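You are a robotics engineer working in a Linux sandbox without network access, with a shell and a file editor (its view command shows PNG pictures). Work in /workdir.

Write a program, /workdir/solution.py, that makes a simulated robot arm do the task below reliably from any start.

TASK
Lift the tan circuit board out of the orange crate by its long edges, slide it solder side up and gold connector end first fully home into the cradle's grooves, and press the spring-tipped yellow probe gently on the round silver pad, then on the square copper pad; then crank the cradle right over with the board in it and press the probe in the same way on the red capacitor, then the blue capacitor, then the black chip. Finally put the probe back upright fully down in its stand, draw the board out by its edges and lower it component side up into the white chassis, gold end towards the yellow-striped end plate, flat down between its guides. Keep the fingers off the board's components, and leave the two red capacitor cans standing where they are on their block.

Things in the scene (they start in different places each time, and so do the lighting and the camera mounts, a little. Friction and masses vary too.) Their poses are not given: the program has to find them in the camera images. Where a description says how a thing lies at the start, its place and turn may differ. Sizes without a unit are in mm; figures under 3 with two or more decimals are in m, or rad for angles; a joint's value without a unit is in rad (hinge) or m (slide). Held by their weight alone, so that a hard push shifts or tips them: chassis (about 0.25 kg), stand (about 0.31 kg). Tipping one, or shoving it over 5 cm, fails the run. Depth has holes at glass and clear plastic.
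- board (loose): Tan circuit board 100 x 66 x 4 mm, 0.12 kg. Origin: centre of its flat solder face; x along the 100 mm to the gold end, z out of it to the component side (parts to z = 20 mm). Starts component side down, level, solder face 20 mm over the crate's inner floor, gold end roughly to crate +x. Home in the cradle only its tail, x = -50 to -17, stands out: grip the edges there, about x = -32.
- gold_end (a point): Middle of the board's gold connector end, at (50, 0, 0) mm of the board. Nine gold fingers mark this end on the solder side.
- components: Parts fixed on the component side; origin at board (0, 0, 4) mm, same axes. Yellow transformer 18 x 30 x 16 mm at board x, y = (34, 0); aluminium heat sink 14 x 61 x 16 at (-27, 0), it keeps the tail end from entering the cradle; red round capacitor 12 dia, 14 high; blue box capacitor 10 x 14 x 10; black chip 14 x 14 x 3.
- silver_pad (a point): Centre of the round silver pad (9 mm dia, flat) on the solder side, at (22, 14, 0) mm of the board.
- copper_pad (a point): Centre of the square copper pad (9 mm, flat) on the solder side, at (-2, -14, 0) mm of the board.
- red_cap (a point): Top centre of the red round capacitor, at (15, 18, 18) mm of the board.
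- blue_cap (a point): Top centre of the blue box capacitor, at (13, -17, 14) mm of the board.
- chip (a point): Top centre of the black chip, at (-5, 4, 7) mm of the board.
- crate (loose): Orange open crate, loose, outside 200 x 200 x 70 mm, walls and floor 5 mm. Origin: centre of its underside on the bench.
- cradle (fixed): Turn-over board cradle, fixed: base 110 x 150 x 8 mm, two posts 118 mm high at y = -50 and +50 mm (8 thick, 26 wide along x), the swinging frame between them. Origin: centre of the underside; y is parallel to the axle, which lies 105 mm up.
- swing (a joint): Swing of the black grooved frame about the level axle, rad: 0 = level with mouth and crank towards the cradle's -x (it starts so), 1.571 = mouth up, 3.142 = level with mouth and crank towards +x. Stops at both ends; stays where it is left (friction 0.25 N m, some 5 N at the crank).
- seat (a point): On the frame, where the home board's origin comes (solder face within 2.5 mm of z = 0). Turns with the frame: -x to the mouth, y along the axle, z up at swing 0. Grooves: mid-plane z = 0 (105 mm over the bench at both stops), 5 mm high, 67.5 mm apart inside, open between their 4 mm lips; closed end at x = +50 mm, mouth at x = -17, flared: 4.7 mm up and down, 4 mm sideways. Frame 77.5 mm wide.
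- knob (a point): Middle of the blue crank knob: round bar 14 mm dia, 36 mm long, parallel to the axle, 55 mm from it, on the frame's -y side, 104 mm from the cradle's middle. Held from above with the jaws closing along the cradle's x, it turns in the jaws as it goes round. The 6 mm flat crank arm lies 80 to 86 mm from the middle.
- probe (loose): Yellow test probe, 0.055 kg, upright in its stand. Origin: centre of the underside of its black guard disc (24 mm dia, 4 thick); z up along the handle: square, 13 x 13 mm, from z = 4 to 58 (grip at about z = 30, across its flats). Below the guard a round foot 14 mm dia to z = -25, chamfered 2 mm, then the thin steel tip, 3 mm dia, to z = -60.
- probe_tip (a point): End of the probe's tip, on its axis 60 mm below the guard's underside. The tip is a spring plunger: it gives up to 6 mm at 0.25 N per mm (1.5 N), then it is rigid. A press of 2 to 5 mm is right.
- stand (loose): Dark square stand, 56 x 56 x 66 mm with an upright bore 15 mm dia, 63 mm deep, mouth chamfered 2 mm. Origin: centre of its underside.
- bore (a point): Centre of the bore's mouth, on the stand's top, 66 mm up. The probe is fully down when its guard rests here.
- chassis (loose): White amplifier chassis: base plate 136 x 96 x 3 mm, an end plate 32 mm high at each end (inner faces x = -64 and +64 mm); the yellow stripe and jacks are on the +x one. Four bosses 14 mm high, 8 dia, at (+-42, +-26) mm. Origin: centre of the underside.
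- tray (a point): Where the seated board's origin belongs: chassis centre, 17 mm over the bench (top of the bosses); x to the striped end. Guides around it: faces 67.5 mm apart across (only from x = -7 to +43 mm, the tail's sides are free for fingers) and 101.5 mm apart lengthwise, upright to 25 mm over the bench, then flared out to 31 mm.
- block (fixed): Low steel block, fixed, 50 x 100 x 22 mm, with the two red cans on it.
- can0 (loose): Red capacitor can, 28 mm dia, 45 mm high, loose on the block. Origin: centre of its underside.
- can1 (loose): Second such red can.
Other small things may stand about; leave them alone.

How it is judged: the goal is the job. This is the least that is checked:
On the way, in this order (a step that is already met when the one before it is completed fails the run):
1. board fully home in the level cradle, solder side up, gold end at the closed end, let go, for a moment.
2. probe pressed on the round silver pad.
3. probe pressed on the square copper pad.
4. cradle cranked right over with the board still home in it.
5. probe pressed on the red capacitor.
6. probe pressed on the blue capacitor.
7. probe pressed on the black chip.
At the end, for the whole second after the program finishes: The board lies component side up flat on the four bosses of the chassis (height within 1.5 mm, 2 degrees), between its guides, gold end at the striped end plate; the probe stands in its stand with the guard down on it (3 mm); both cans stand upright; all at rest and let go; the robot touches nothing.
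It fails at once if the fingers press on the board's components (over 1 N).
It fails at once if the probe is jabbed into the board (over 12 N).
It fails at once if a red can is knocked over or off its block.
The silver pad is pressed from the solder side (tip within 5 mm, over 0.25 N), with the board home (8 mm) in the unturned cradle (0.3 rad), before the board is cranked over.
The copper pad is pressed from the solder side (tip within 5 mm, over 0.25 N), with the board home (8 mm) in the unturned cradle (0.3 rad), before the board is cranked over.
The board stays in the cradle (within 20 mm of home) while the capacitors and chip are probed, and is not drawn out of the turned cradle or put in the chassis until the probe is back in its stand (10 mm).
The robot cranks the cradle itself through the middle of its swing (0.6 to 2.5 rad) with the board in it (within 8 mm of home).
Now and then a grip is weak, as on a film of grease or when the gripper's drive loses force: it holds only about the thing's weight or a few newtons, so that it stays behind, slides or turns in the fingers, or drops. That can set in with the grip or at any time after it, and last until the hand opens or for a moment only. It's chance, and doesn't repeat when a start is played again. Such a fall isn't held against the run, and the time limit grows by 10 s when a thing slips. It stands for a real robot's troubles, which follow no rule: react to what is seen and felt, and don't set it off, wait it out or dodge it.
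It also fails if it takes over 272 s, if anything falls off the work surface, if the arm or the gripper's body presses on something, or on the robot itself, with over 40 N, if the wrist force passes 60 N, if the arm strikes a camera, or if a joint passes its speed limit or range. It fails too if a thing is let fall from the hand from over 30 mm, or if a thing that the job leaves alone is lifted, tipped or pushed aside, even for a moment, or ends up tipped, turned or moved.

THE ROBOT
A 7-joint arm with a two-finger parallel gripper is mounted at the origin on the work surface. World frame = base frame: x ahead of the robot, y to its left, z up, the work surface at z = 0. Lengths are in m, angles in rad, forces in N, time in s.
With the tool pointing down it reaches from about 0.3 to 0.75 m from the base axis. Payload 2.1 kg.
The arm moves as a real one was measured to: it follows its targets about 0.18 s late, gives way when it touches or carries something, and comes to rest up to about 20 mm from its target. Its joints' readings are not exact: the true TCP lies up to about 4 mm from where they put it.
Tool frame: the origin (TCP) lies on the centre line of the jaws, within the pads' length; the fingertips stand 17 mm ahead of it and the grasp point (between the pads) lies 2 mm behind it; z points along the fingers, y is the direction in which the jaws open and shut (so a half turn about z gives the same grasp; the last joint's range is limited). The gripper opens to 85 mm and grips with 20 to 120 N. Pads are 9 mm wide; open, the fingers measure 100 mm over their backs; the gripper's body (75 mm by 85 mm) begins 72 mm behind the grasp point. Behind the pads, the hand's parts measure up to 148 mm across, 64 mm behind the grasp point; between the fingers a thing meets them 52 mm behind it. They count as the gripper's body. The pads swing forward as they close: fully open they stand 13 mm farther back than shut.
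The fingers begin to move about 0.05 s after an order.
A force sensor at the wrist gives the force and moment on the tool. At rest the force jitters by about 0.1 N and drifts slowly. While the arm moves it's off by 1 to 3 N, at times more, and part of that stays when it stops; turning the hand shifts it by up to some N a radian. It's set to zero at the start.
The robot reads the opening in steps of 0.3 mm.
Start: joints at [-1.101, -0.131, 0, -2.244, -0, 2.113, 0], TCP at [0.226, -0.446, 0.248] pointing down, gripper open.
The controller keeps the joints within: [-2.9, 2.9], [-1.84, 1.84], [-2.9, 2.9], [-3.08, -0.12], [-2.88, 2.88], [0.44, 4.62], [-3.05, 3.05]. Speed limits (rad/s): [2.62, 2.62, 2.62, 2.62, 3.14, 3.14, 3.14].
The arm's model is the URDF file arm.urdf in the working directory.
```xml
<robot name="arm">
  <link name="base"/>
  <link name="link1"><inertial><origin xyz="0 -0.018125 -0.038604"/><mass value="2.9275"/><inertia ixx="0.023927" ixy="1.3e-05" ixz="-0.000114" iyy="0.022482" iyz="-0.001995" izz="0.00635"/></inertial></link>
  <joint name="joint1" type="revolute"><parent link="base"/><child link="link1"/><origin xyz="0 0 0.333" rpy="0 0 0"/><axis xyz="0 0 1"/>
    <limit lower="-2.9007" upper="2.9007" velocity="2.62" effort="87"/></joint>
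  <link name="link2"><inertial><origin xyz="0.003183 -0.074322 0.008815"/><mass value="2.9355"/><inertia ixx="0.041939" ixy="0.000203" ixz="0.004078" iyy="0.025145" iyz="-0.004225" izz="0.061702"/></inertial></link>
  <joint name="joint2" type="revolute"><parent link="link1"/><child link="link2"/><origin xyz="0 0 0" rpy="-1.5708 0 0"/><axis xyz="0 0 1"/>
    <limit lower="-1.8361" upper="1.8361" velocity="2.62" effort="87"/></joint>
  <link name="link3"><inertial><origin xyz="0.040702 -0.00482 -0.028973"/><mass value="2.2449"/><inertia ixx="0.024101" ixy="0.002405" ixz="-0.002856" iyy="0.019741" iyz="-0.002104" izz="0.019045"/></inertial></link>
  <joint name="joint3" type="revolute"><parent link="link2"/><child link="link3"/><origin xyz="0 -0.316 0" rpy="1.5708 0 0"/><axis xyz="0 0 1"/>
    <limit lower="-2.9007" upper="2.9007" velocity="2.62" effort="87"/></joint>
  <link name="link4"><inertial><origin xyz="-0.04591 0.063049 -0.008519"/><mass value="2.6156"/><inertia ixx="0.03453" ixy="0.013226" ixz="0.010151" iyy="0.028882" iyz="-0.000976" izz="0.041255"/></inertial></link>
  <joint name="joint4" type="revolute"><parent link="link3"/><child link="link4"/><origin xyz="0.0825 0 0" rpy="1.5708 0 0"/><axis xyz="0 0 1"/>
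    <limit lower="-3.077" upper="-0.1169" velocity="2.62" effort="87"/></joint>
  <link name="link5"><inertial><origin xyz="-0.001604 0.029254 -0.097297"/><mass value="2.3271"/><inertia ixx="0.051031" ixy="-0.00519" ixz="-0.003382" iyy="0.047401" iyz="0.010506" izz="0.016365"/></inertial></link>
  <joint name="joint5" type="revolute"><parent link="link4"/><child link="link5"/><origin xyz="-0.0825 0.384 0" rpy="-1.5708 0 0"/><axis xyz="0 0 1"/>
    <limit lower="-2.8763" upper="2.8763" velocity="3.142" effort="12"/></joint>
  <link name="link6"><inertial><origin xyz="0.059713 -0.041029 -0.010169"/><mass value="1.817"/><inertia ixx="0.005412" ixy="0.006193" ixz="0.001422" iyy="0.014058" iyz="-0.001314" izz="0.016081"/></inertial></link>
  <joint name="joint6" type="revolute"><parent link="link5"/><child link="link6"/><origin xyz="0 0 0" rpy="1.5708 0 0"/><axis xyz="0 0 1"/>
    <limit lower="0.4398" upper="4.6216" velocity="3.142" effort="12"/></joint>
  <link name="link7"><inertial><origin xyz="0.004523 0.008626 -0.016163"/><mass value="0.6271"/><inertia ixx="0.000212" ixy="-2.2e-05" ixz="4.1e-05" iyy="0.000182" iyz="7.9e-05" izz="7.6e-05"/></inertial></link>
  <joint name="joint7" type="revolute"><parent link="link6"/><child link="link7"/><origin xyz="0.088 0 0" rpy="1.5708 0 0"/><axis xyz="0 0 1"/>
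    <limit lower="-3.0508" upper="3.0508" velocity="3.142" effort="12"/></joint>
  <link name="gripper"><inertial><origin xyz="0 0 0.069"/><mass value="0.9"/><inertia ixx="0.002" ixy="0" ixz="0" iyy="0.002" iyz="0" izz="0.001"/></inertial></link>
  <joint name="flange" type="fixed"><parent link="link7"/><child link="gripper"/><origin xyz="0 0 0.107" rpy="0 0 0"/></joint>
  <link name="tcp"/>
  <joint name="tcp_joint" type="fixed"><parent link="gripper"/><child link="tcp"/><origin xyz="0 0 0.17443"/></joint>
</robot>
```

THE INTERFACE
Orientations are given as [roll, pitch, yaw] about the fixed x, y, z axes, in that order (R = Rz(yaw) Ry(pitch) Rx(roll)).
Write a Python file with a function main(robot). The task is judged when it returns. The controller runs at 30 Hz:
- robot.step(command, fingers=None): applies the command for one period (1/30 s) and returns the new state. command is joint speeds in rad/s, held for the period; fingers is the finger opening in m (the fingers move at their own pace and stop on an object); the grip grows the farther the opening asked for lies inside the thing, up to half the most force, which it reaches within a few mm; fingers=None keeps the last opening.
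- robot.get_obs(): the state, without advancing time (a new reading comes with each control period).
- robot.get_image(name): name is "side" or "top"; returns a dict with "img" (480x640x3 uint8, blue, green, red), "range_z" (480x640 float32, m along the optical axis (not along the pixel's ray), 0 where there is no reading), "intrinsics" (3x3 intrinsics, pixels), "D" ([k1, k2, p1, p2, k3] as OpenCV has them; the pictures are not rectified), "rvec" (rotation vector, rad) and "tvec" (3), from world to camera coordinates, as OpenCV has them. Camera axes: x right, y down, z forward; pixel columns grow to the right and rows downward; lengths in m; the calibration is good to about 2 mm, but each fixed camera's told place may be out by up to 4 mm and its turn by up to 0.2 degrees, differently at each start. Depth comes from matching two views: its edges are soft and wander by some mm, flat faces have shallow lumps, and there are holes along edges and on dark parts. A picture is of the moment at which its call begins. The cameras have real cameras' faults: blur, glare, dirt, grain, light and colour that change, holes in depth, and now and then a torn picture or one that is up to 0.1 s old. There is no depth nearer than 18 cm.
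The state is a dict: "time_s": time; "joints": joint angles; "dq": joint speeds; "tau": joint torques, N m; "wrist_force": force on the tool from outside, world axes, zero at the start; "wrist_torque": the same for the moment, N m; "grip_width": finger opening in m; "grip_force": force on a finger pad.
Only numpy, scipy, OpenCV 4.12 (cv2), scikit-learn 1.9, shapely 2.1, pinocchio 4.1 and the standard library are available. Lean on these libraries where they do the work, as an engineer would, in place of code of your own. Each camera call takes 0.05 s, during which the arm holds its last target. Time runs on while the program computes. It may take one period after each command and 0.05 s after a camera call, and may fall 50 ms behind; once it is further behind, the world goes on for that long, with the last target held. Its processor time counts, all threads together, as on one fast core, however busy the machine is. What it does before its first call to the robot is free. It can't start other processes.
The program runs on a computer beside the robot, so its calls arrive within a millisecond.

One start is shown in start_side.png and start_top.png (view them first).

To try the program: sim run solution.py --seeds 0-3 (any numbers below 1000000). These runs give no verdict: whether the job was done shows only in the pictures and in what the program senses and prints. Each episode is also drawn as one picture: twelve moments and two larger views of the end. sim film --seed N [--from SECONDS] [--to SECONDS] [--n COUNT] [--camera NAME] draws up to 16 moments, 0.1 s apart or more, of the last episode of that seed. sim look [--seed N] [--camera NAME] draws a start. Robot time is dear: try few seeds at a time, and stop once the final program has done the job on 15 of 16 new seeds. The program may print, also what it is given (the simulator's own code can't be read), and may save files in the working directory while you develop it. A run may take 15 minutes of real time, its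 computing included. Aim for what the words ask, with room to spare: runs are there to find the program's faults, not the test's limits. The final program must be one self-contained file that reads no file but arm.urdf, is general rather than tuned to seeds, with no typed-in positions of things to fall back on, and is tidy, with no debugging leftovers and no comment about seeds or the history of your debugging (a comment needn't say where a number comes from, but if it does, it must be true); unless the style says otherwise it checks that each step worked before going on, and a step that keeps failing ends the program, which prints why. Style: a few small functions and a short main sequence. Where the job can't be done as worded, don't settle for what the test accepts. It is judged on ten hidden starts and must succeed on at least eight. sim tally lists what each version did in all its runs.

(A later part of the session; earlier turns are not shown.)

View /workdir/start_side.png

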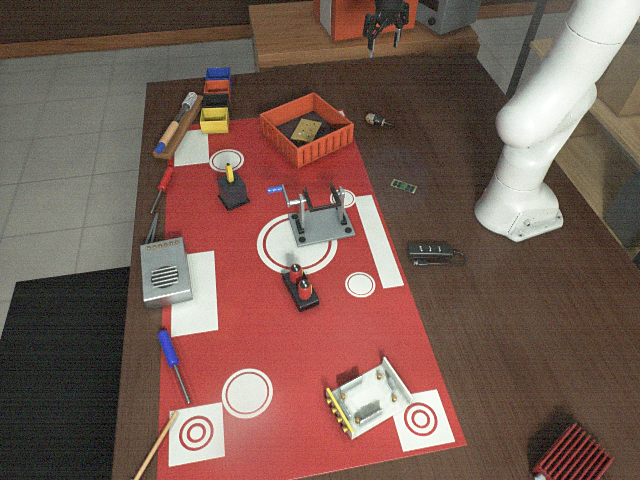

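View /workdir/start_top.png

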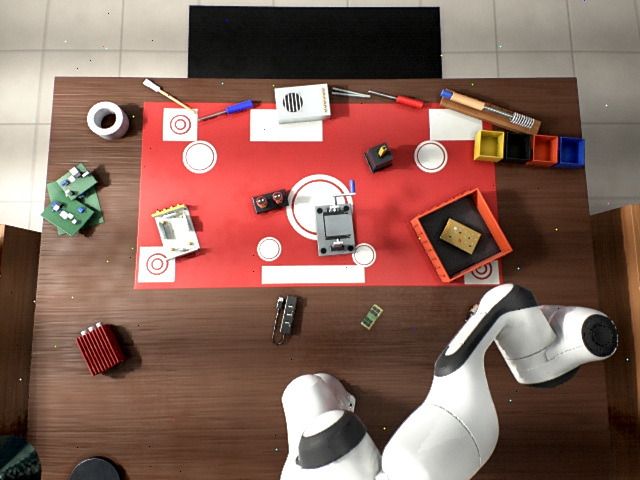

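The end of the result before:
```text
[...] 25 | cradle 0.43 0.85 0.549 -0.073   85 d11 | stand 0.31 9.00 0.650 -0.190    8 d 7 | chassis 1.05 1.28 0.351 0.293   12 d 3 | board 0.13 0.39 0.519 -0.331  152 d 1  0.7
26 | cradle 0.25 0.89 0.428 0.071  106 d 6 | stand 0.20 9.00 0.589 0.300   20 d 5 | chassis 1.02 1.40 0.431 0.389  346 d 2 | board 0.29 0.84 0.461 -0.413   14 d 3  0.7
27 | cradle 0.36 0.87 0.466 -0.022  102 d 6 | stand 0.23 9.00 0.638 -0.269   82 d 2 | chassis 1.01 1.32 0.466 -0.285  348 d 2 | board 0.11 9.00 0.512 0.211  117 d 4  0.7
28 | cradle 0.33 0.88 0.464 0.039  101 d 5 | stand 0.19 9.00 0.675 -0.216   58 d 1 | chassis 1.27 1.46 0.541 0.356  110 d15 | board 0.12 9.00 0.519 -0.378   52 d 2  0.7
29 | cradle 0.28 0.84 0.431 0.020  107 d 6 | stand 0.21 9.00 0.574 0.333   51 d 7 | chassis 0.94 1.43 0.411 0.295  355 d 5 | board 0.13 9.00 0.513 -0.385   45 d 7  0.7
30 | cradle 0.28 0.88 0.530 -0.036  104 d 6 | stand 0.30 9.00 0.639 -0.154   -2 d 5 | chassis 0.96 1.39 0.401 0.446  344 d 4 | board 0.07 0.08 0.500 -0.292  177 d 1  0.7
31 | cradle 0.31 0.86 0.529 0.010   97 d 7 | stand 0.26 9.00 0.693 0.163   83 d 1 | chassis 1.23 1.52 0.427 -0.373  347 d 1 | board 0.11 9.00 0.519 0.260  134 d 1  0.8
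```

```bash
cd /workdir; cat > dev/c3.py <<'E'
import sys,time; sys.path.insert(0,'dev')
from vis import *; from ld import *
res=pickle.load(open('data/res.pkl','rb'))
acc={}
def grid(im,res=.0005):
    im=np.clip(im,0,255).astype(np.uint8); im=cv2.resize(im,None,fx=1.5,fy=1.5); h,w=im.shape[:2]
    for k in range(-12,13):
        x=int(w/2+k*30); y=int(h/2+k*30)
        for j in range(-12,13):
            cv2.circle(im,(x,int(h/2+j*30)),2 if (k%5==0 and j%5==0) else 1,(0,255,0) if k*j else (255,255,0),-1)
    return im
for i in range(32):
    if i in (7,10,17,28,11,9): continue
    s=shots(i); top=View(s['top']); H=height_map(top)
    for nm,z in (('cradle',.008),('cradle',.108),('chassis',.003),('chassis',.031),('stand',.066),('stand',.124)):
        x=res[i][nm]
        acc.setdefault((nm,z),[]).append(ortho(top,planar(x),z,(.09,.13) if nm=='cradle' else (.09,.07)))
    for nm in ('chassis','cradle'):
        X,Y=np.meshgrid(np.arange(-.088,.089,.004),np.arange(.06,-.061,-.004)); p=(apply(planar(res[i][nm]),np.dstack([X,Y,X*0]))[...,:2]-CORNER)/CELL
        acc.setdefault(nm,[]).append(cv2.remap(H,p.astype(np.float32),None,cv2.INTER_LINEAR))
I=[grid(np.mean(v,0)) for k,v in acc.items() if isinstance(k,tuple)]
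cv2.imwrite('pics/t.png',np.vstack([np.hstack([I[0],I[1],I[1]*0]),np.hstack([I[2],I[3],I[4]])]))
np.set_printoptions(linewidth=250)
print(np.round(np.mean(acc['chassis'],0)*1e3).astype(int)[:17])
E
python3 dev/c3.py
```

View /workdir/pics/t.png

```text
[[ 1  0  1  1  1  2  2  2  1  1  1  1  1  1  1  0  0  0  0  0  0  0  0  0  0  0  0  0  0  0  0  0  0  0  0  0  0  0  1  1  1  1  0  1  1]
 [ 1  1  1  1  2  3  3  2  2  1  1  1  1  1  1  1  0  0  0  0  0  0  0  0  0  0  0  0  0  0  0  0  0  0  0  0  0  1  2  2  2  1  1  1  1]
 [ 1  1  1  2  3  5  5  4  2  2  1  1  1  1  1  1  1  1  1  0  1  1  1  2  2  1  1  2  2  2  2  1  1  1  1  1  1  3  4  5  4  3  1  1  1]
 [ 1  1  1  2  5  7  7  5  3  2  2  2  2  2  2  2  2  1  1  2  2  3  3  4  4  3  4  4  4  4  4  3  3  3  2  2  3  5  8  9  7  4  2  1  1]
 [ 1  1  2  3  6  9 10  7  4  3  3  3  3  2  2  2  2  2  2  3  3  5  6  7  7  6  7  7  7  7  7  7  6  5  4  2  4  7 11 12 10  6  3  1  1]
 [ 1  1  1  3  7 11 12  9  6  4  3  3  3  3  3  2  3  2  3  3  5  8 10 11 11 11 11 11 11 10 10 10  9  7  4  3  4  8 14 15 13  8  4  2  1]
 [ 1  1  2  3  7 11 12  9  6  4  4  4  4  4  3  3  3  3  3  4  6  9 12 13 13 13 14 13 13 13 13 13 11  8  5  3  5 10 16 18 15 10  5  2  1]
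 [ 1  1  2  3  7 11 12 10  7  5  5  5  5  5  4  3  3  2  3  3  6  8 11 12 12 12 13 12 12 12 12 12 11  8  5  4  6 11 17 19 16 11  6  2  1]
 [ 1  1  1  3  7 11 12 10  7  5  5  7  7  5  4  3  2  3  3  3  5  6  7  7  8  8  8  8  8  8  8  9  9  8  5  5  6 12 17 19 16 11  6  2  1]
 [ 1  1  1  3  6 11 12 10  7  5  5  7  7  6  4  3  3  3  2  3  3  4  4  5  4  4  4  4  5  5  6  7  8  7  6  6  7 12 17 18 15 10  5  2  1]
 [ 1  1  1  3  7 11 12 10  7  5  5  6  6  5  4  3  3  2  2  3  3  3  3  3  3  3  3  3  3  3  4  5  5  6  7  7  9 12 17 18 14  9  5  3  1]
 [ 1  0  1  3  7 11 13 10  8  6  5  5  4  4  3  3  3  2  2  3  2  2  2  2  3  2  2  2  2  2  3  3  4  5  7  9 11 14 18 18 15 10  6  3  1]
 [ 0  0  1  3  7 11 12 11  9  7  6  5  3  3  3  3  3  3  3  3  3  2  2  3  3  2  2  2  2  2  2  3  3  5  9 12 13 15 19 19 16 12  7  3  1]
 [ 0  0  1  3  7 11 12 11 10  8  7  5  3  3  3  3  3  3  2  3  3  3  2  2  2  2  2  2  2  2  2  2  3  5 10 14 15 17 19 20 17 12  7  3  1]
 [ 0  0  1  3  7 11 12 12 11 10  9  5  3  3  3  2  3  3  3  3  3  3  2  3  2  2  3  3  3  3  2  3  3  5 10 14 16 17 19 19 16 11  6  3  1]
 [ 0  0  1  3  7 11 13 12 12 12  9  6  4  3  3  3  3  3  3  2  3  3  2  3  3  2  3  3  3  3  3  3  3  5 11 15 16 16 18 19 16 10  5  2  1]
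 [ 0  0  1  3  7 12 13 12 11 11  9  6  4  3  3  3  2  3  3  3  3  3  2  3  3  3  3  3  3  4  3  3  3  6 11 14 16 17 19 19 16 11  6  2  1]]
```

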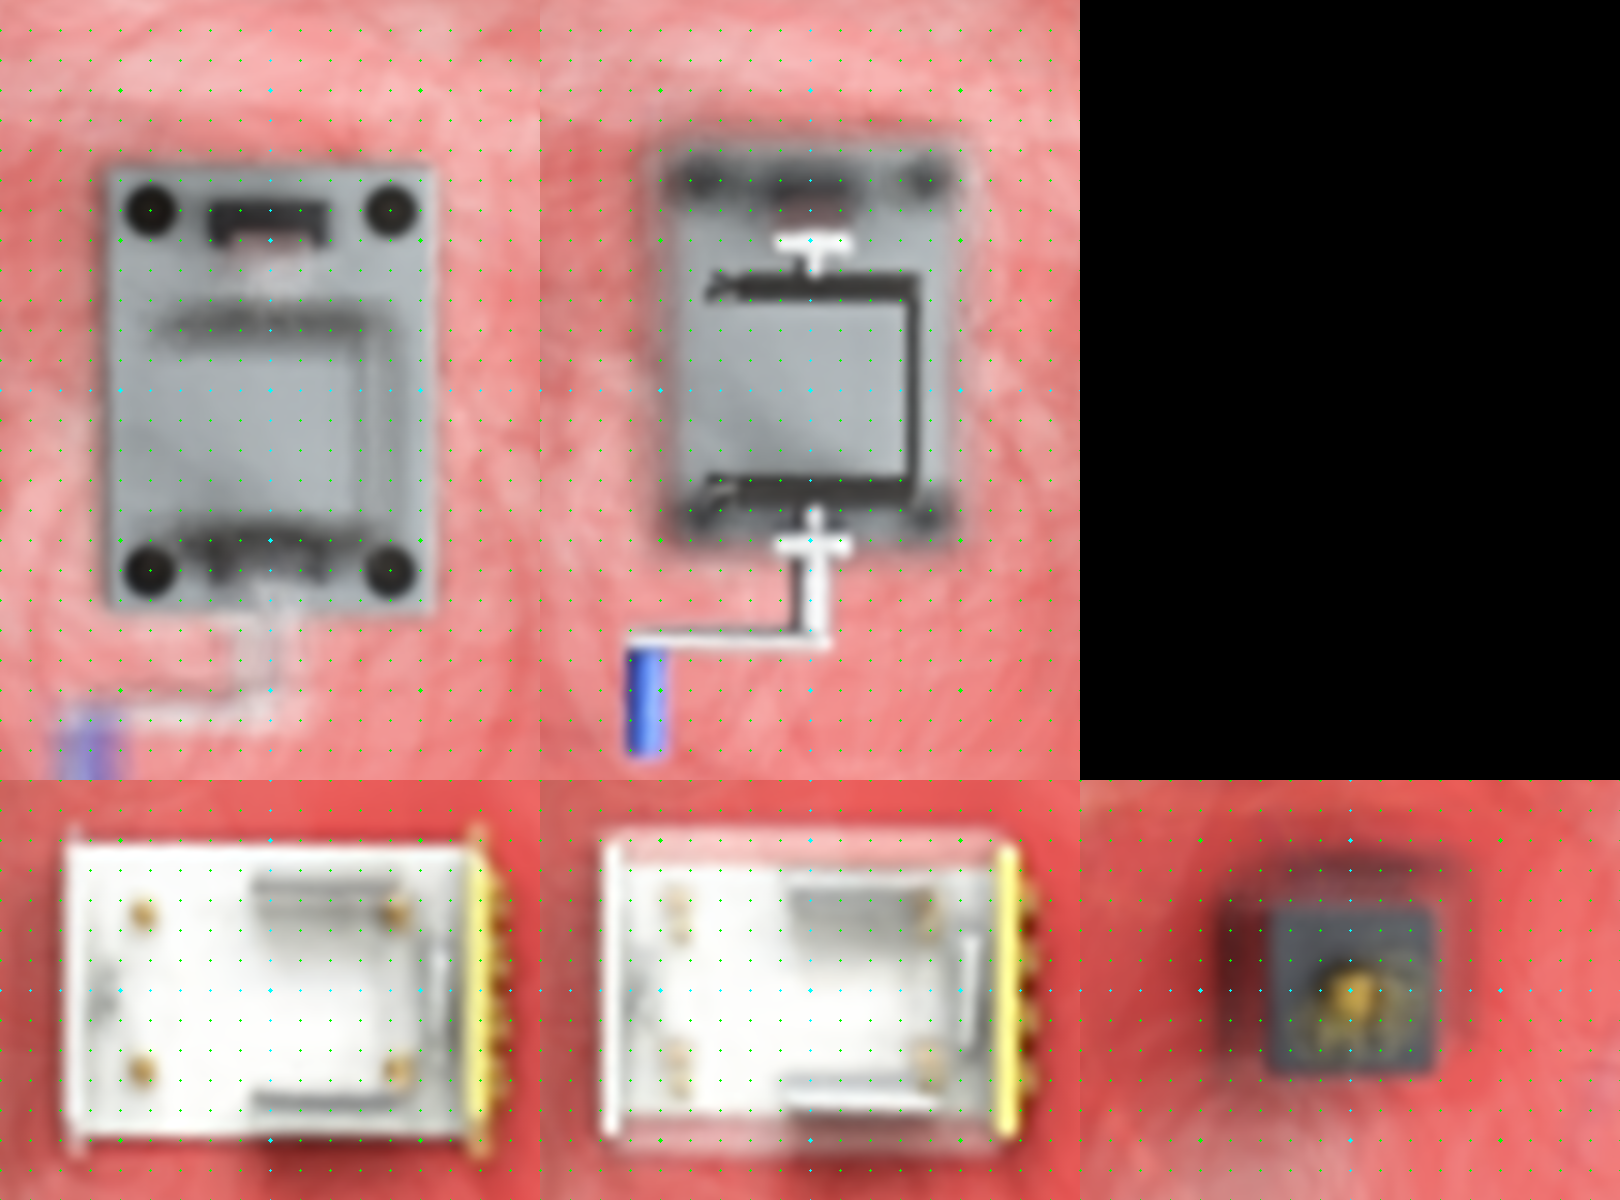

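```bash
cd /workdir; python3 - <<'E'
s=open('dev/vis.py').read()
s=s.replace("(0, 0), 1.0)","(0, 0), 1.5)")
s=s[:s.index('def fit(')]+'''
def fit(sights, start, spread, reaches=(2.4, 1.8, 1.4, 1.4)):
    x = start = np.array(start, float)
    for reach in reaches:
        found = [edges(*sight, reach) for sight in sights(x)]
        def misses(x):
            return np.concatenate([w * ((view.project(apply(T, p)) - uv) * n).sum(1) for (view, _, T), (p, n, uv, w) in zip(sights(x), found)])
        x = least_squares(lambda x: np.r_[misses(x), (x - start) / spread * 0.4], x, loss="soft_l1", f_scale=0.3, x_scale=spread, max_nfev=5).x
    return x

def planar(x): return pose(x[0], x[1], yaw=x[2])

def settle(views, parts, x):
    offsets = np.stack(np.meshgrid(*[np.arange(-12, 13, 2) * MM] * 2, np.radians(np.arange(-6, 7, 2)), indexing="ij"), -1).reshape(-1, 3)
    tries = x + offsets
    poses = np.tile(np.eye(4), (len(tries), 1, 1))
    poses[:, :3, :3] = Rotation.from_rotvec(tries[:, 2:] * [0, 0, 1]).as_matrix()
    poses[:, :2, 3] = tries[:, :2]
    score = edge_score(views, parts, poses)
    return score.max(), fit(lambda x: [(v, parts, planar(x)) for v in views], tries[score.argmax()], np.array([0.01, 0.01, 0.2]))

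def lying(d): return d[:, [0, 2, 1]]
KNOB = lying(drum(-55, 105, 7, -122, -86))
RAILS = [box(-35,36,-38.75,-29.75,100,110), box(-35,36,29.75,38.75,100,110), box(32,37,-39,39,100,110)]
POSTS = [box(-13,13,-54,-46,8,118), box(-13,13,46,54,8,118)]
CRADLE_RELIEF = [box(-55,55,-75,75,0,8), *POSTS, *RAILS, box(-6,6,-86,-39,100,110), box(-60,6,-86,-80,100,110), KNOB]
CRADLE = [box(-55,55,-75,75,0,8), *[drum(x,y,8.5,8,9) for x in (-40,40) for y in (-60,60)], *RAILS[:2], KNOB]
STAND = [box(-32,32,-32,32,0,4),box(-28,28,-28,28,4,66), box(-6.5,6.5,-6.5,6.5,70,124)]
CHASSIS = [box(-68,68,-48,48,0,3), box(-68,-64,-48,48,0,32), box(64,68,-48,48,0,32)] + [drum(x,y,4,3,17) for x in (-42,42) for y in (-26,26)]
CHASSIS_RELIEF = CHASSIS + [box(-7,43,34,39,3,31), box(-7,43,-39,-34,3,31), box(51,55,-18,18,3,31), box(68,74,-36,36,0,24)]
BOARD = [box(-50,50,-33,33,21,25)]
CRATE = [box(-100,100,-100,100,0,5), box(-100,100,-100,-92,0,70), box(-100,100,92,100,0,70), box(-100,-92,-100,100,0,70), box(92,100,-100,100,0,70)]
'''
open('dev/vis.py','w').write(s)
E
cat > dev/c2.py <<'E'
import sys,time; sys.path.insert(0,'dev')
from vis import *; from ld import *
from multiprocessing import Pool
np.set_printoptions(precision=1,suppress=True,linewidth=170)
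inv=np.linalg.inv
def draw(view,parts,T,k=5,r=36):
    c=view.project(T[:3,3]+[0,0,.04]).astype(int); o=c-r
    im=cv2.resize(cv2.getRectSubPix(np.clip(view.img,0,255).astype(np.uint8),(2*r+1,2*r+1),tuple(map(float,c))),None,fx=k,fy=k,interpolation=cv2.INTER_CUBIC)
    p,n=outline(view,parts,T)
    for uv in view.project(apply(T,p)): cv2.circle(im,tuple(np.round((uv-o+.5)*k-.5).astype(int)),1,(0,255,0),-1)
    return im
def run(i):
    s=shots(i); t0=time.time(); top,side=View(s['top']),View(s['side']); H=height_map(top); r={}
    line=f'{i:2d} '
    for nm,rel,parts,span in (('cradle',CRADLE_RELIEF,CRADLE,360),('stand',STAND,STAND,90),('chassis',CHASSIS_RELIEF,CHASSIS,360),('board',[box(-62,62,-45,45,0,5)]+BOARD,BOARD,180)):
        c=spot(H,rel,np.radians(np.arange(0,span,8)))
        other=[x for x in c if np.hypot(x[1]-c[0][1],x[2]-c[0][2])>.03 or nm!='board' and abs((x[3]-c[0][3]+np.pi)%(2*np.pi)-np.pi)>2.5]
        sc,x=settle([top] if nm in('cradle','board') else [top,side],parts,np.array(c[0][1:]))
        if nm=='cradle':
            x2=settle([side],parts,x)[1]; side0=side.T.copy(); side.T=side.T@pose(*(x2-x)[:2])
        r[nm]=x
        line+=f'| {nm[:3]} {c[0][0]:.2f} {other[0][0] if other else 9:.2f} d{np.linalg.norm(x[:2]-c[0][1:3])*1e3:2.0f},{np.degrees(x[2]-c[0][3]):2.0f} '
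    P=[CRADLE,STAND,CHASSIS]
    def sights(x):
        return [(v,p,inv(v.T)@twist(x[9+6*k:15+6*k])@v.T@planar(x[3*j:3*j+3])) for k,v in enumerate((top,side)) for j,p in enumerate(P)]
    x0=np.r_[r['cradle'],r['stand'],r['chassis'],np.zeros(12)]
    x=fit(sights,x0,np.r_[[.01,.01,.2]*3,[.002]*3,[.002]*3,[.005]*3,[.003]*3])
    top.T=twist(x[9:15])@top.T; side.T=twist(x[15:])@side.T
    r=dict(cradle=x[:3],stand=x[3:6],chassis=x[6:9],board=settle([top],BOARD,r['board'])[1],cams=(top.T,side.T))
    for nm,p in zip(r,P):
        a,b=[fit(lambda x:[(v,p,planar(x))],r[nm],np.array([.01,.01,.2])) for v in (top,side)]
        line+=str((a-b)*[1e3,1e3,57.3])
    T=planar(r['board']); f=lambda x,y:cv2.getRectSubPix(top.img,(2,2),tuple(top.project(apply(T,[x*MM,y*MM,.025])))).mean((0,1))
    line+=f' {(f(22,-14)-f(-22,14))[0]:.0f} {(f(2,-14)-f(-2,14))[1]:.0f}'
    return r,line+f' {time.time()-t0:.1f}',np.hstack([draw(v,p,planar(r[nm]),4,30) for nm,p in zip(r,P+[BOARD]) for v in (top,side)])
if __name__=='__main__':
    out=Pool(4).map(run,range(32))
    for o in out: print(o[1])
    pickle.dump({i:o[0] for i,o in enumerate(out)},open('data/res.pkl','wb'))
    cv2.imwrite('pics/t.png',np.vstack([out[i][2] for i in (0,5,7,9,11,21)]))
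E
OMP_NUM_THREADS=1 python3 dev/c2.py
```

View /workdir/pics/t.png

```text
 0 | cra 0.53 0.88 d 9,-1 | sta 0.21 9.00 d 5,-2 | cha 0.87 1.32 d 6, 1 | boa 0.16 9.00 d 7, 3 [-0.1 -0.2  0.7][-0.2 -0.   0.9][0.3 0.  0.4] 124 68 1.2
 1 | cra 0.53 0.83 d 9,-4 | sta 0.26 9.00 d 1,-4 | cha 0.69 1.37 d 4, 5 | boa 0.19 9.00 d 4, 5 [ 0.4  1.3 -0.4][-1.3 -1.6 -1. ][ 0.1 -0.1  0.3] -82 -47 1.2
 2 | cra 0.57 0.84 d 6, 0 | sta 0.18 9.00 d 4,-6 | cha 0.49 1.37 d 5,-2 | boa 0.14 9.00 d 2, 1 [ 0.  -0.1  0.5][-1.5 -1.5  0.6][0.1 0.3 0.3] 151 89 1.2
 3 | cra 0.47 0.87 d 7,-0 | sta 0.18 9.00 d 5,-4 | cha 0.70 1.43 d 5, 2 | boa 0.22 9.00 d 2,13 [0.1 0.  0.1][-1.   0.1 -1.8][0.3 0.1 0.3] 104 55 1.2
 4 | cra 0.48 0.88 d 8,-1 | sta 0.18 9.00 d 8, 6 | cha 0.52 1.17 d 7, 3 | boa 0.11 9.00 d 5, 1 [ 0.1  0.1 -0.5][-1.4 -0.9  1.3][0.2 0.2 0.1] 100 31 1.2
 5 | cra 0.54 0.84 d 5,-0 | sta 0.16 9.00 d 7, 3 | cha 0.92 1.46 d 5,-2 | boa 0.20 9.00 d 2, 3 [ 0.   0.3 -0.2][-0.2 -3.2 -0.1][ 0.2  0.1 -0.4] -48 -50 1.2
 6 | cra 0.54 0.80 d 8, 1 | sta 0.14 9.00 d 5,-3 | cha 0.66 1.46 d 4, 1 | boa 0.22 0.97 d 5, 1 [ 0.2  0.9 -0.1][-0.8 -2.6  0.6][0.  0.1 0.5] 176 110 1.3
 7 | cra 0.38 0.86 d10, 2 | sta 0.26 9.00 d 7, 0 | cha 1.07 1.45 d 6,-3 | boa 0.13 9.00 d 1,-5 [-0.   0.1  0.4][-0.7 -1.6  0.6][1.  0.7 0.1] -86 -40 1.2
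 8 | cra 0.46 0.82 d 6,-1 | sta 0.22 9.00 d 3,-4 | cha 0.78 1.24 d 5, 3 | boa 0.11 9.00 d 1,-1 [-0.   0.7 -0.1][-0.2  0.1 -1.2][ 0.2 -0.3  0.3] -115 -43 1.1
 9 | cra 0.49 0.88 d 5, 1 | sta 0.16 9.00 d 5, 8 | cha 0.71 1.32 d 5, 1 | boa 0.12 9.00 d 4,-4 [0.4 0.3 0.1][-1.3 -1.2 -0.5][-0.3  0.1  0.7] -8 -2 1.1
10 | cra 0.45 0.89 d 9, 5 | sta 0.12 9.00 d 2, 4 | cha 0.95 1.20 d 2,-2 | boa 0.15 9.00 d 5,-4 [ 0.2 -0.7  0.4][-0.5 -0.6 -0.7][0.2 0.6 0.1] 100 52 1.1
11 | cra 0.52 0.83 d11, 0 | sta 0.15 9.00 d 2, 5 | cha 0.81 1.20 d 6, 1 | boa 0.20 9.00 d 3, 1 [0.2 0.2 0.1][-2.1 -1.4  2.2][-0.1  0.3  0.3] -51 -18 1.1
12 | cra 0.44 0.84 d 7,-4 | sta 0.15 9.00 d 2, 5 | cha 0.62 1.29 d 6, 1 | boa 0.31 9.00 d 8,-7 [ 0.1  0.4 -0.4][-0.5 -0.6  0.4][0.3 0.4 0.5] 81 54 1.1
13 | cra 0.63 0.85 d 4, 4 | sta 0.28 9.00 d 3, 7 | cha 0.52 1.25 d 2, 4 | boa 0.19 9.00 d 2,-5 [-0.1  0.   0.5][-0.2 -2.2  1.7][0.3 0.3 0.2] -107 -45 1.1
14 | cra 0.52 0.85 d 4,-1 | sta 0.27 9.00 d 4, 0 | cha 0.47 1.32 d 1, 1 | boa 0.17 9.00 d 2, 5 [ 0.  -0.   0.1][-0.4 -0.4 -0.6][0.2 0.3 0.7] -65 -52 1.1
15 | cra 0.50 0.81 d 4,-4 | sta 0.15 9.00 d 3,-6 | cha 0.61 1.12 d 3, 2 | boa 0.14 9.00 d 3, 1 [ 0.1  0.6 -0. ][-1.3 -1.4  1.3][0.6 0.2 0.1] 111 47 1.2
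16 | cra 0.63 0.86 d 8,-2 | sta 0.20 9.00 d 7,-5 | cha 0.48 1.37 d 4,-2 | boa 0.13 9.00 d 6, 1 [0.2 0.  0.5][-0.9 -1.   1.5][0.4 0.4 0.5] 110 58 1.2
17 | cra 0.47 0.83 d10, 4 | sta 0.13 9.00 d 4,-2 | cha 0.73 1.35 d 2, 4 | boa 0.13 9.00 d 5, 3 [0.  0.7 0.1][-0.3 -0.6  0.5][ 0.1 -0.4  0.4] 128 52 1.2
18 | cra 0.40 0.88 d 4, 0 | sta 0.25 9.00 d 7,-7 | cha 0.58 1.25 d 3, 3 | boa 0.20 9.00 d 5,-4 [ 0.1  0.8 -0.4][-2.  -1.6  1.4][-0.2 -0.3  0.6] -30 -6 1.1
19 | cra 0.56 0.86 d 9,-1 | sta 0.20 9.00 d 2, 1 | cha 0.62 1.47 d 6, 2 | boa 0.14 9.00 d 1, 3 [0.2 0.  0.2][-0.5 -0.1 -0.1][-0.5  0.1  0.9] -74 -72 1.1
20 | cra 0.38 0.78 d 7, 3 | sta 0.25 9.00 d 5,-9 | cha 0.66 1.21 d 5,-5 | boa 0.18 9.00 d 1, 6 [-0.  -0.2  0.1][ 0.1 -0.6  0.3][-0.   0.4  0.2] -96 -67 1.1
21 | cra 0.51 0.83 d 5, 3 | sta 0.47 0.65 d 8,-11 | cha 0.68 1.21 d 3, 0 | boa 0.20 9.00 d 3, 0 [-0.1  0.1  0.2][ 0.  -0.  -0.1][ 0.1 -0.2  0.2] -110 -45 1.2
22 | cra 0.60 0.85 d 6, 1 | sta 0.43 9.00 d 2,-0 | cha 0.47 1.31 d 5,-3 | boa 0.12 9.00 d 3,-6 [-0.1  0.5 -0.3][ 0.2 -0.4 -0.6][ 0.1 -0.1  0.3] -87 -64 1.1
23 | cra 0.45 0.85 d 8, 3 | sta 0.26 9.00 d 6, 5 | cha 0.49 1.27 d 0,-3 | boa 0.12 9.00 d 5, 2 [ 0.1  0.1 -0.3][-0.3 -1.2  1.5][0.1 0.3 0.5] 117 43 1.2
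24 | cra 0.43 0.86 d 7, 1 | sta 0.23 9.00 d 5,-6 | cha 0.64 1.46 d 7, 7 | boa 0.25 9.00 d 1, 2 [0.1 0.1 0. ][-1.1 -0.4 -0.3][0.6 0.3 0.6] -105 -62 1.1
25 | cra 0.55 0.83 d 9,-3 | sta 0.31 0.53 d 6, 9 | cha 0.56 1.31 d 3,-5 | boa 0.14 9.00 d 1, 0 [0.1 0.1 0.1][-0.5  0.1  0.4][ 0.  -0.1  0.2] -108 -36 1.1
26 | cra 0.32 0.90 d 6, 2 | sta 0.19 9.00 d 4, 2 | cha 0.61 1.30 d 4, 3 | boa 0.32 9.00 d 3,-10 [0.2 0.3 0.1][-0.9 -1.4  0.7][ 0.   0.2 -0.2] 112 48 1.2
27 | cra 0.44 0.85 d 8,-2 | sta 0.23 9.00 d 3, 3 | cha 0.62 1.27 d 1, 4 | boa 0.11 9.00 d 4,-3 [-0.3  0.7 -0.8][-0.7 -0.5 -1.1][ 0.5 -0.1  0.3] -121 -36 1.1
28 | cra 0.37 0.86 d 5,-3 | sta 0.18 9.00 d 0, 4 | cha 0.81 1.27 d 3,-6 | boa 0.12 9.00 d 2,-4 [-0.1  0.1 -0.1][ 0.1  0.4 -0.2][ 0.1 -0.1  0.6] -105 -41 1.2
29 | cra 0.37 0.84 d 6, 3 | sta 0.21 9.00 d 5, 3 | cha 0.57 1.32 d 6, 3 | boa 0.13 9.00 d 7,-3 [0.1 0.4 0.1][-0.6 -1.6 -0. ][0.1 0.2 0.2] -105 -52 1.1
30 | cra 0.35 0.87 d 6, 0 | sta 0.28 9.00 d 2, 0 | cha 0.54 1.14 d 0, 0 | boa 0.07 9.00 d 1, 1 [0.3 0.5 0.1][-0.9 -1.   1.3][-0.1 -0.1  0. ] 128 49 1.2
31 | cra 0.42 0.86 d 7, 1 | sta 0.25 9.00 d 1,-6 | cha 0.73 1.51 d 3, 3 | boa 0.12 9.00 d 1,-2 [ 0.   0.2 -0.1][-0.1  0.1  0.2][-0.3 -0.2  0.6] -107 -58 1.1
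```

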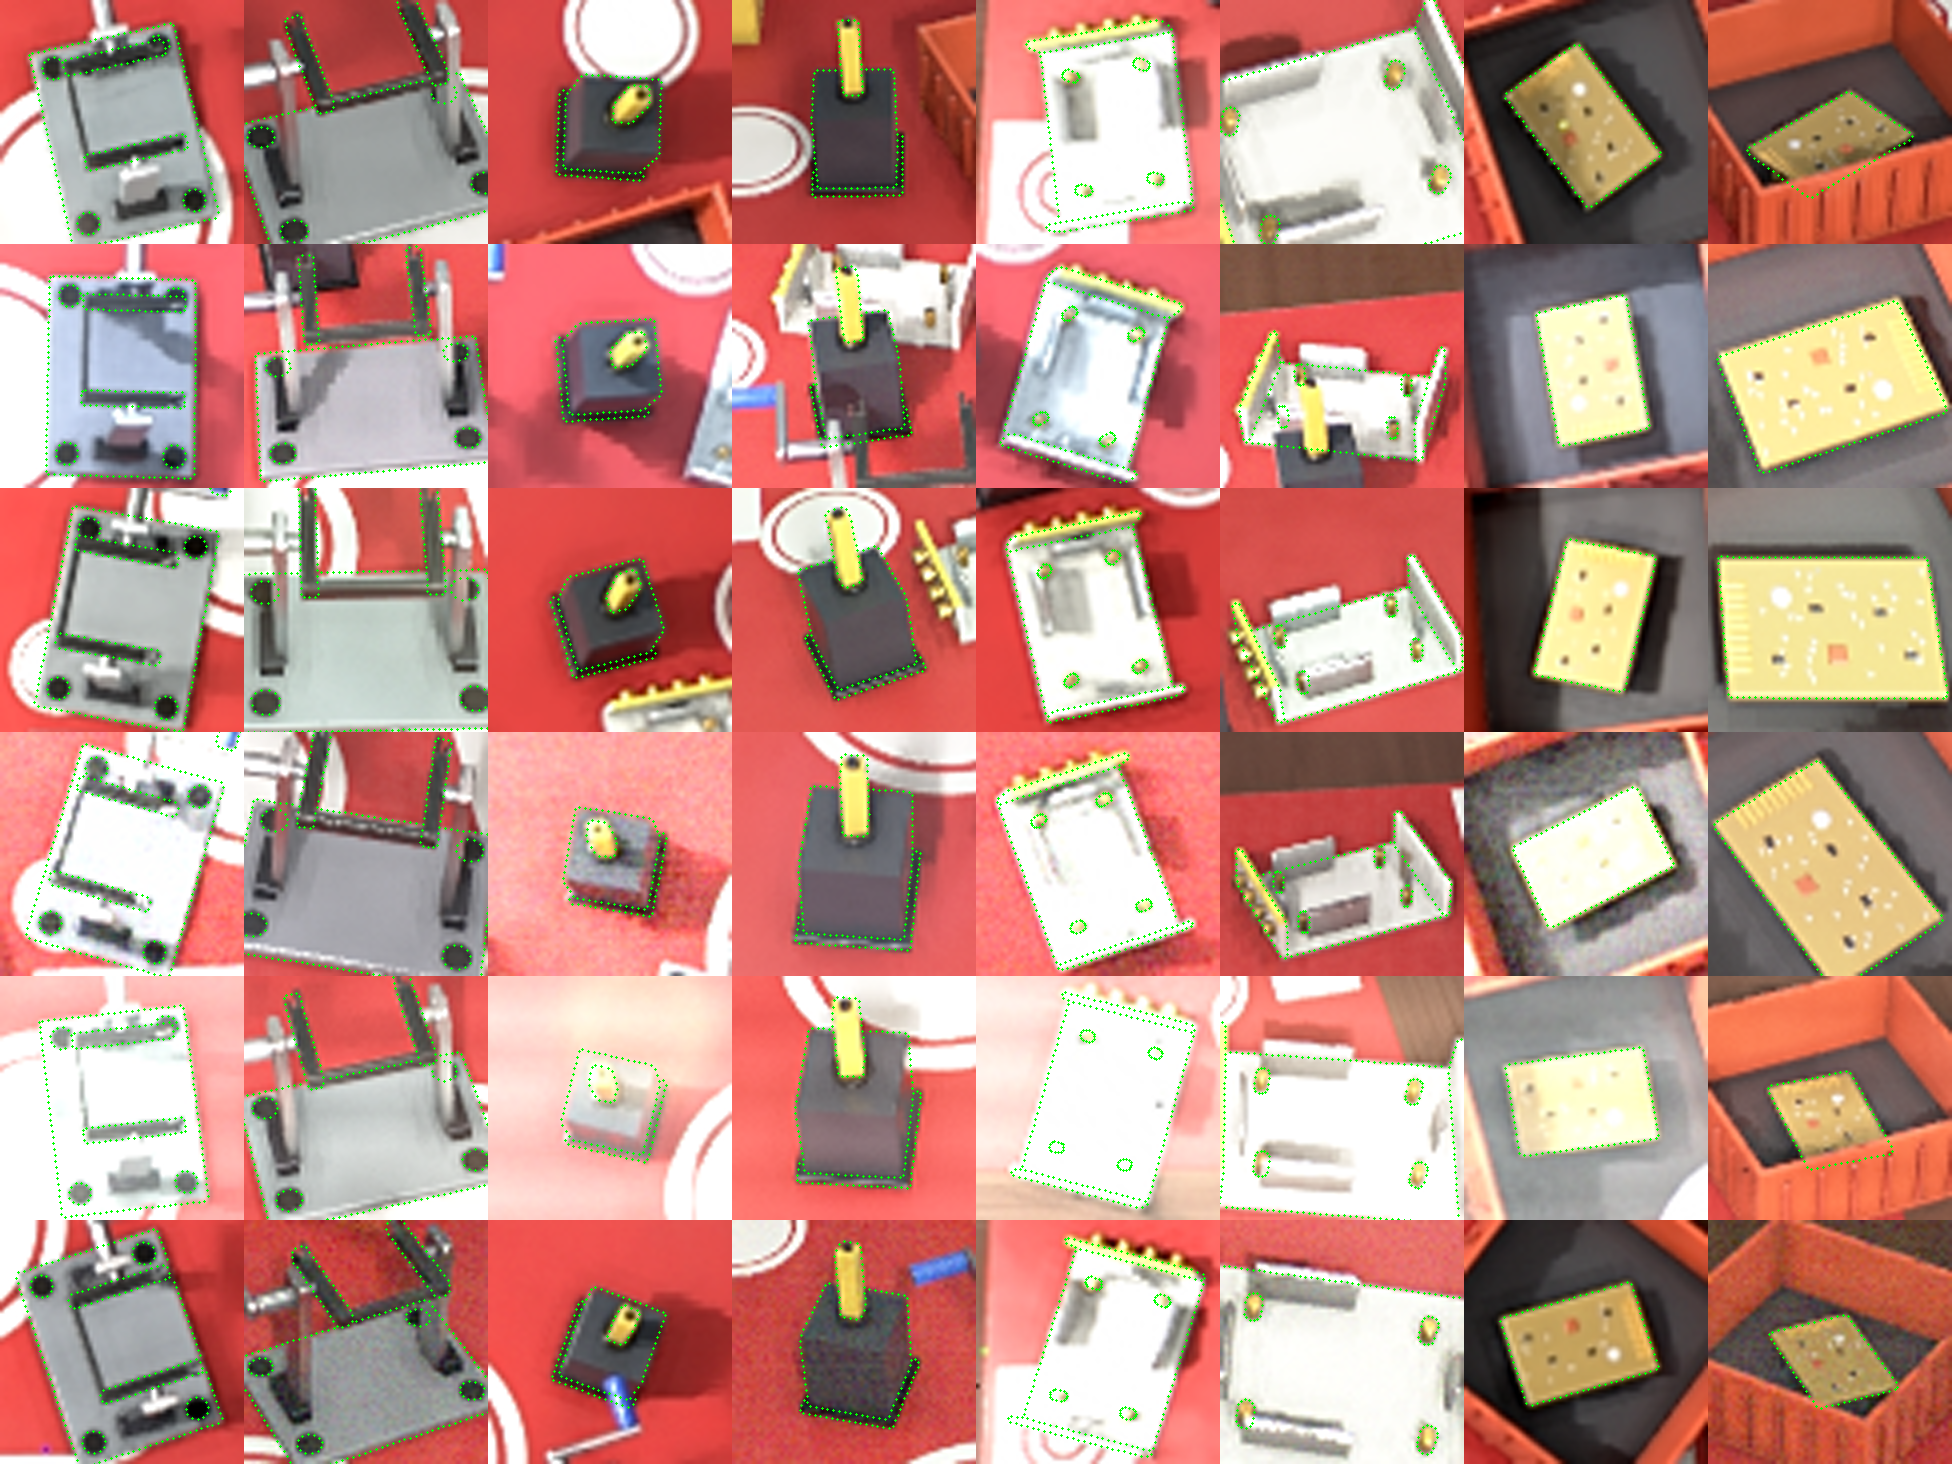

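```bash
cd /workdir; cat > dev/c4.py <<'E'
import sys,time; sys.path.insert(0,'dev')
from vis import *; from ld import *
res=pickle.load(open('data/res.pkl','rb'))
V=[]
for i in range(0,32):
    s=shots(i); top,side=View(s['top']),View(s['side']); top.T,side.T=res[i]['cams']; V.append((top,side,res[i]))
def ev(parts):
    d=[];sc=[]
    for top,side,r in V:
        a,b=[fit(lambda x:[(v,parts,planar(x))],r['stand'],np.array([.01,.01,.2])) for v in (top,side)]
        d.append((a-b)*[1e3,1e3,57.3]); sc.append([edge_score([v],parts,planar(x)[None])[0] for v,x in ((top,a),(side,b))])
    return np.round(np.mean(d,0),2),np.round(np.std(d,0),2),np.round(np.mean(sc,0),2)
H=box(-6.5,6.5,-6.5,6.5,70,124)
for f in (30,31,32,33):
  for h in (2,4,6):
    print(f,h,ev([box(-f,f,-f,f,0,h),box(-28,28,-28,28,h,66),H]))
print('top only',ev([box(-28,28,-28,28,65.9,66),H]))
print('handle only',ev([H]))
for f in (30,31,32): print(f,ev([box(-f,f,-f,f,0,4),box(-28,28,-28,28,4,66)]))
E
OMP_NUM_THREADS=1 python3 dev/c4.py
cat > dev/fake.py <<'E'
import numpy as np, pinocchio as pin
class Fake:
    def __init__(s,fs=1.0,seed=0):
        s.M=pin.buildModelFromUrdf('arm.urdf'); s.D=s.M.createData(); s.F=s.M.getFrameId('gripper')
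        s.q=np.array([-1.101,-.131,0,-2.244,0,2.113,0.]); s.v=np.zeros(7); s.h=[s.q.copy()]*4; s.t=0
        s.fc=np.array([.75,1.25,.6,1.0,.4,.57,.52])*fs; s.off=np.array([-.3,-.7,-.3,.5,0,-.1,-.04]); s.f=np.zeros(7); s.r=np.random.default_rng(seed)
    def get_obs(s): return dict(time_s=s.t,joints=s.q+s.r.normal(0,3e-5,7),dq=s.v+s.r.normal(0,7e-4,7),tau=np.zeros(7),wrist_force=np.zeros(3),wrist_torque=np.zeros(3),grip_width=.085,grip_force=0)
    def step(s,c,fingers=None):
        s.h=s.h[1:]+[s.h[-1]+np.array(c)/30]; n=12; dt=1/30/n
        J=pin.computeFrameJacobian(s.M,s.D,s.q,s.F,pin.LOCAL_WORLD_ALIGNED)
        K=np.diag([40,30,50,25,35,25,10.])+J.T@np.diag([400]*3+[15.]*3)@J; B=np.diag([4,6,5,5,3,2,1.])+J.T@np.diag([37]*3+[2.]*3)@J
        A=pin.crba(s.M,s.D,s.q); A=np.triu(A)+np.triu(A,1).T+.1*np.eye(7); W=np.linalg.inv(A+dt*B)*dt
        for k in range(n):
            qt=s.h[0]+(s.h[1]-s.h[0])*(k+1)/n
            v=s.v+W@(K@(qt-s.q)-B@s.v-s.off+s.f)
            for it in range(6):
                for j in range(7):
                    f=np.clip(s.f[j]-v[j]/W[j,j],-s.fc[j],s.fc[j]); v+=W[:,j]*(f-s.f[j]); s.f[j]=f
            s.v=v; s.q=s.q+v*dt
        s.t+=1/30; return s.get_obs()
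if __name__=='__main__':
    import pickle,sys; sys.path.insert(0,'dev'); from plot import plot
    L,_=pickle.load(open('data/arm0.pkl','rb')); r=Fake(); Q=[]; p=r.q.copy()
    for x in L: Q.append(r.step((x[1:8]-p)*30)['joints']); p=x[1:8]
    print(np.round((np.array(Q)-L[:,8:15]).std(0)*1e3,1),np.round((np.array(Q)-L[:,8:15]).mean(0)*1e3,1))
E
OMP_NUM_THREADS=1 python3 dev/fake.py
```

```text
30 2 (array([-2.32, -2.89, -0.05]), array([1.04, 1.85, 2.67]), array([7.38, 8.04], dtype=float32))
30 4 (array([-2.29, -2.5 ,  0.  ]), array([1.06, 1.41, 2.84]), array([7.33, 7.91], dtype=float32))
30 6 (array([-2.22, -2.17,  0.18]), array([1.07, 1.48, 2.48]), array([7.29, 7.87], dtype=float32))
31 2 (array([-1.52, -1.92,  0.07]), array([0.72, 1.01, 1.83]), array([7.45, 8.22], dtype=float32))
31 4 (array([-1.45, -1.7 ,  0.17]), array([0.73, 1.02, 1.57]), array([7.46, 8.14], dtype=float32))
31 6 (array([-1.28, -1.49,  0.22]), array([0.76, 0.95, 1.38]), array([7.52, 8.17], dtype=float32))
32 2 (array([-0.83, -1.05,  0.28]), array([0.58, 0.75, 1.15]), array([7.65, 8.38], dtype=float32))
32 4 (array([-0.69, -0.9 ,  0.28]), array([0.58, 0.82, 0.94]), array([7.72, 8.39], dtype=float32))
32 6 (array([-0.54, -0.89,  0.21]), array([0.58, 0.67, 0.93]), array([7.8 , 8.44], dtype=float32))
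33 2 (array([-0.16, -0.36,  0.3 ]), array([0.5 , 0.76, 0.8 ]), array([7.81, 8.47], dtype=float32))
33 4 (array([-0.03, -0.31,  0.24]), array([0.45, 0.71, 0.64]), array([7.88, 8.48], dtype=float32))
33 6 (array([ 0.03, -0.34,  0.19]), array([0.41, 0.62, 0.7 ]), array([7.93, 8.5 ], dtype=float32))
top only (array([ 0.2 , -0.37,  0.05]), array([0.48, 0.71, 1.04]), array([8.04, 8.48], dtype=float32))
handle only (array([0.69, 0.2 , 0.96]), array([ 0.63,  0.97, 10.54]), array([10.64, 11.31], dtype=float32))
30 (array([-2.86, -3.25, -0.03]), array([1.11, 1.89, 2.81]), array([7.04, 6.97], dtype=float32))
31 (array([-1.97, -2.22,  0.06]), array([0.81, 1.23, 1.75]), array([7.01, 7.15], dtype=float32))
32 (array([-1.07, -1.18,  0.18]), array([0.66, 0.89, 0.99]), array([7.19, 7.41], dtype=float32))
[0.8 1.9 0.4 1.5 0.  0.7 1.6] [ 0.7 -2.5 -0.4  0.3  0.  -0.8  1. ]
```

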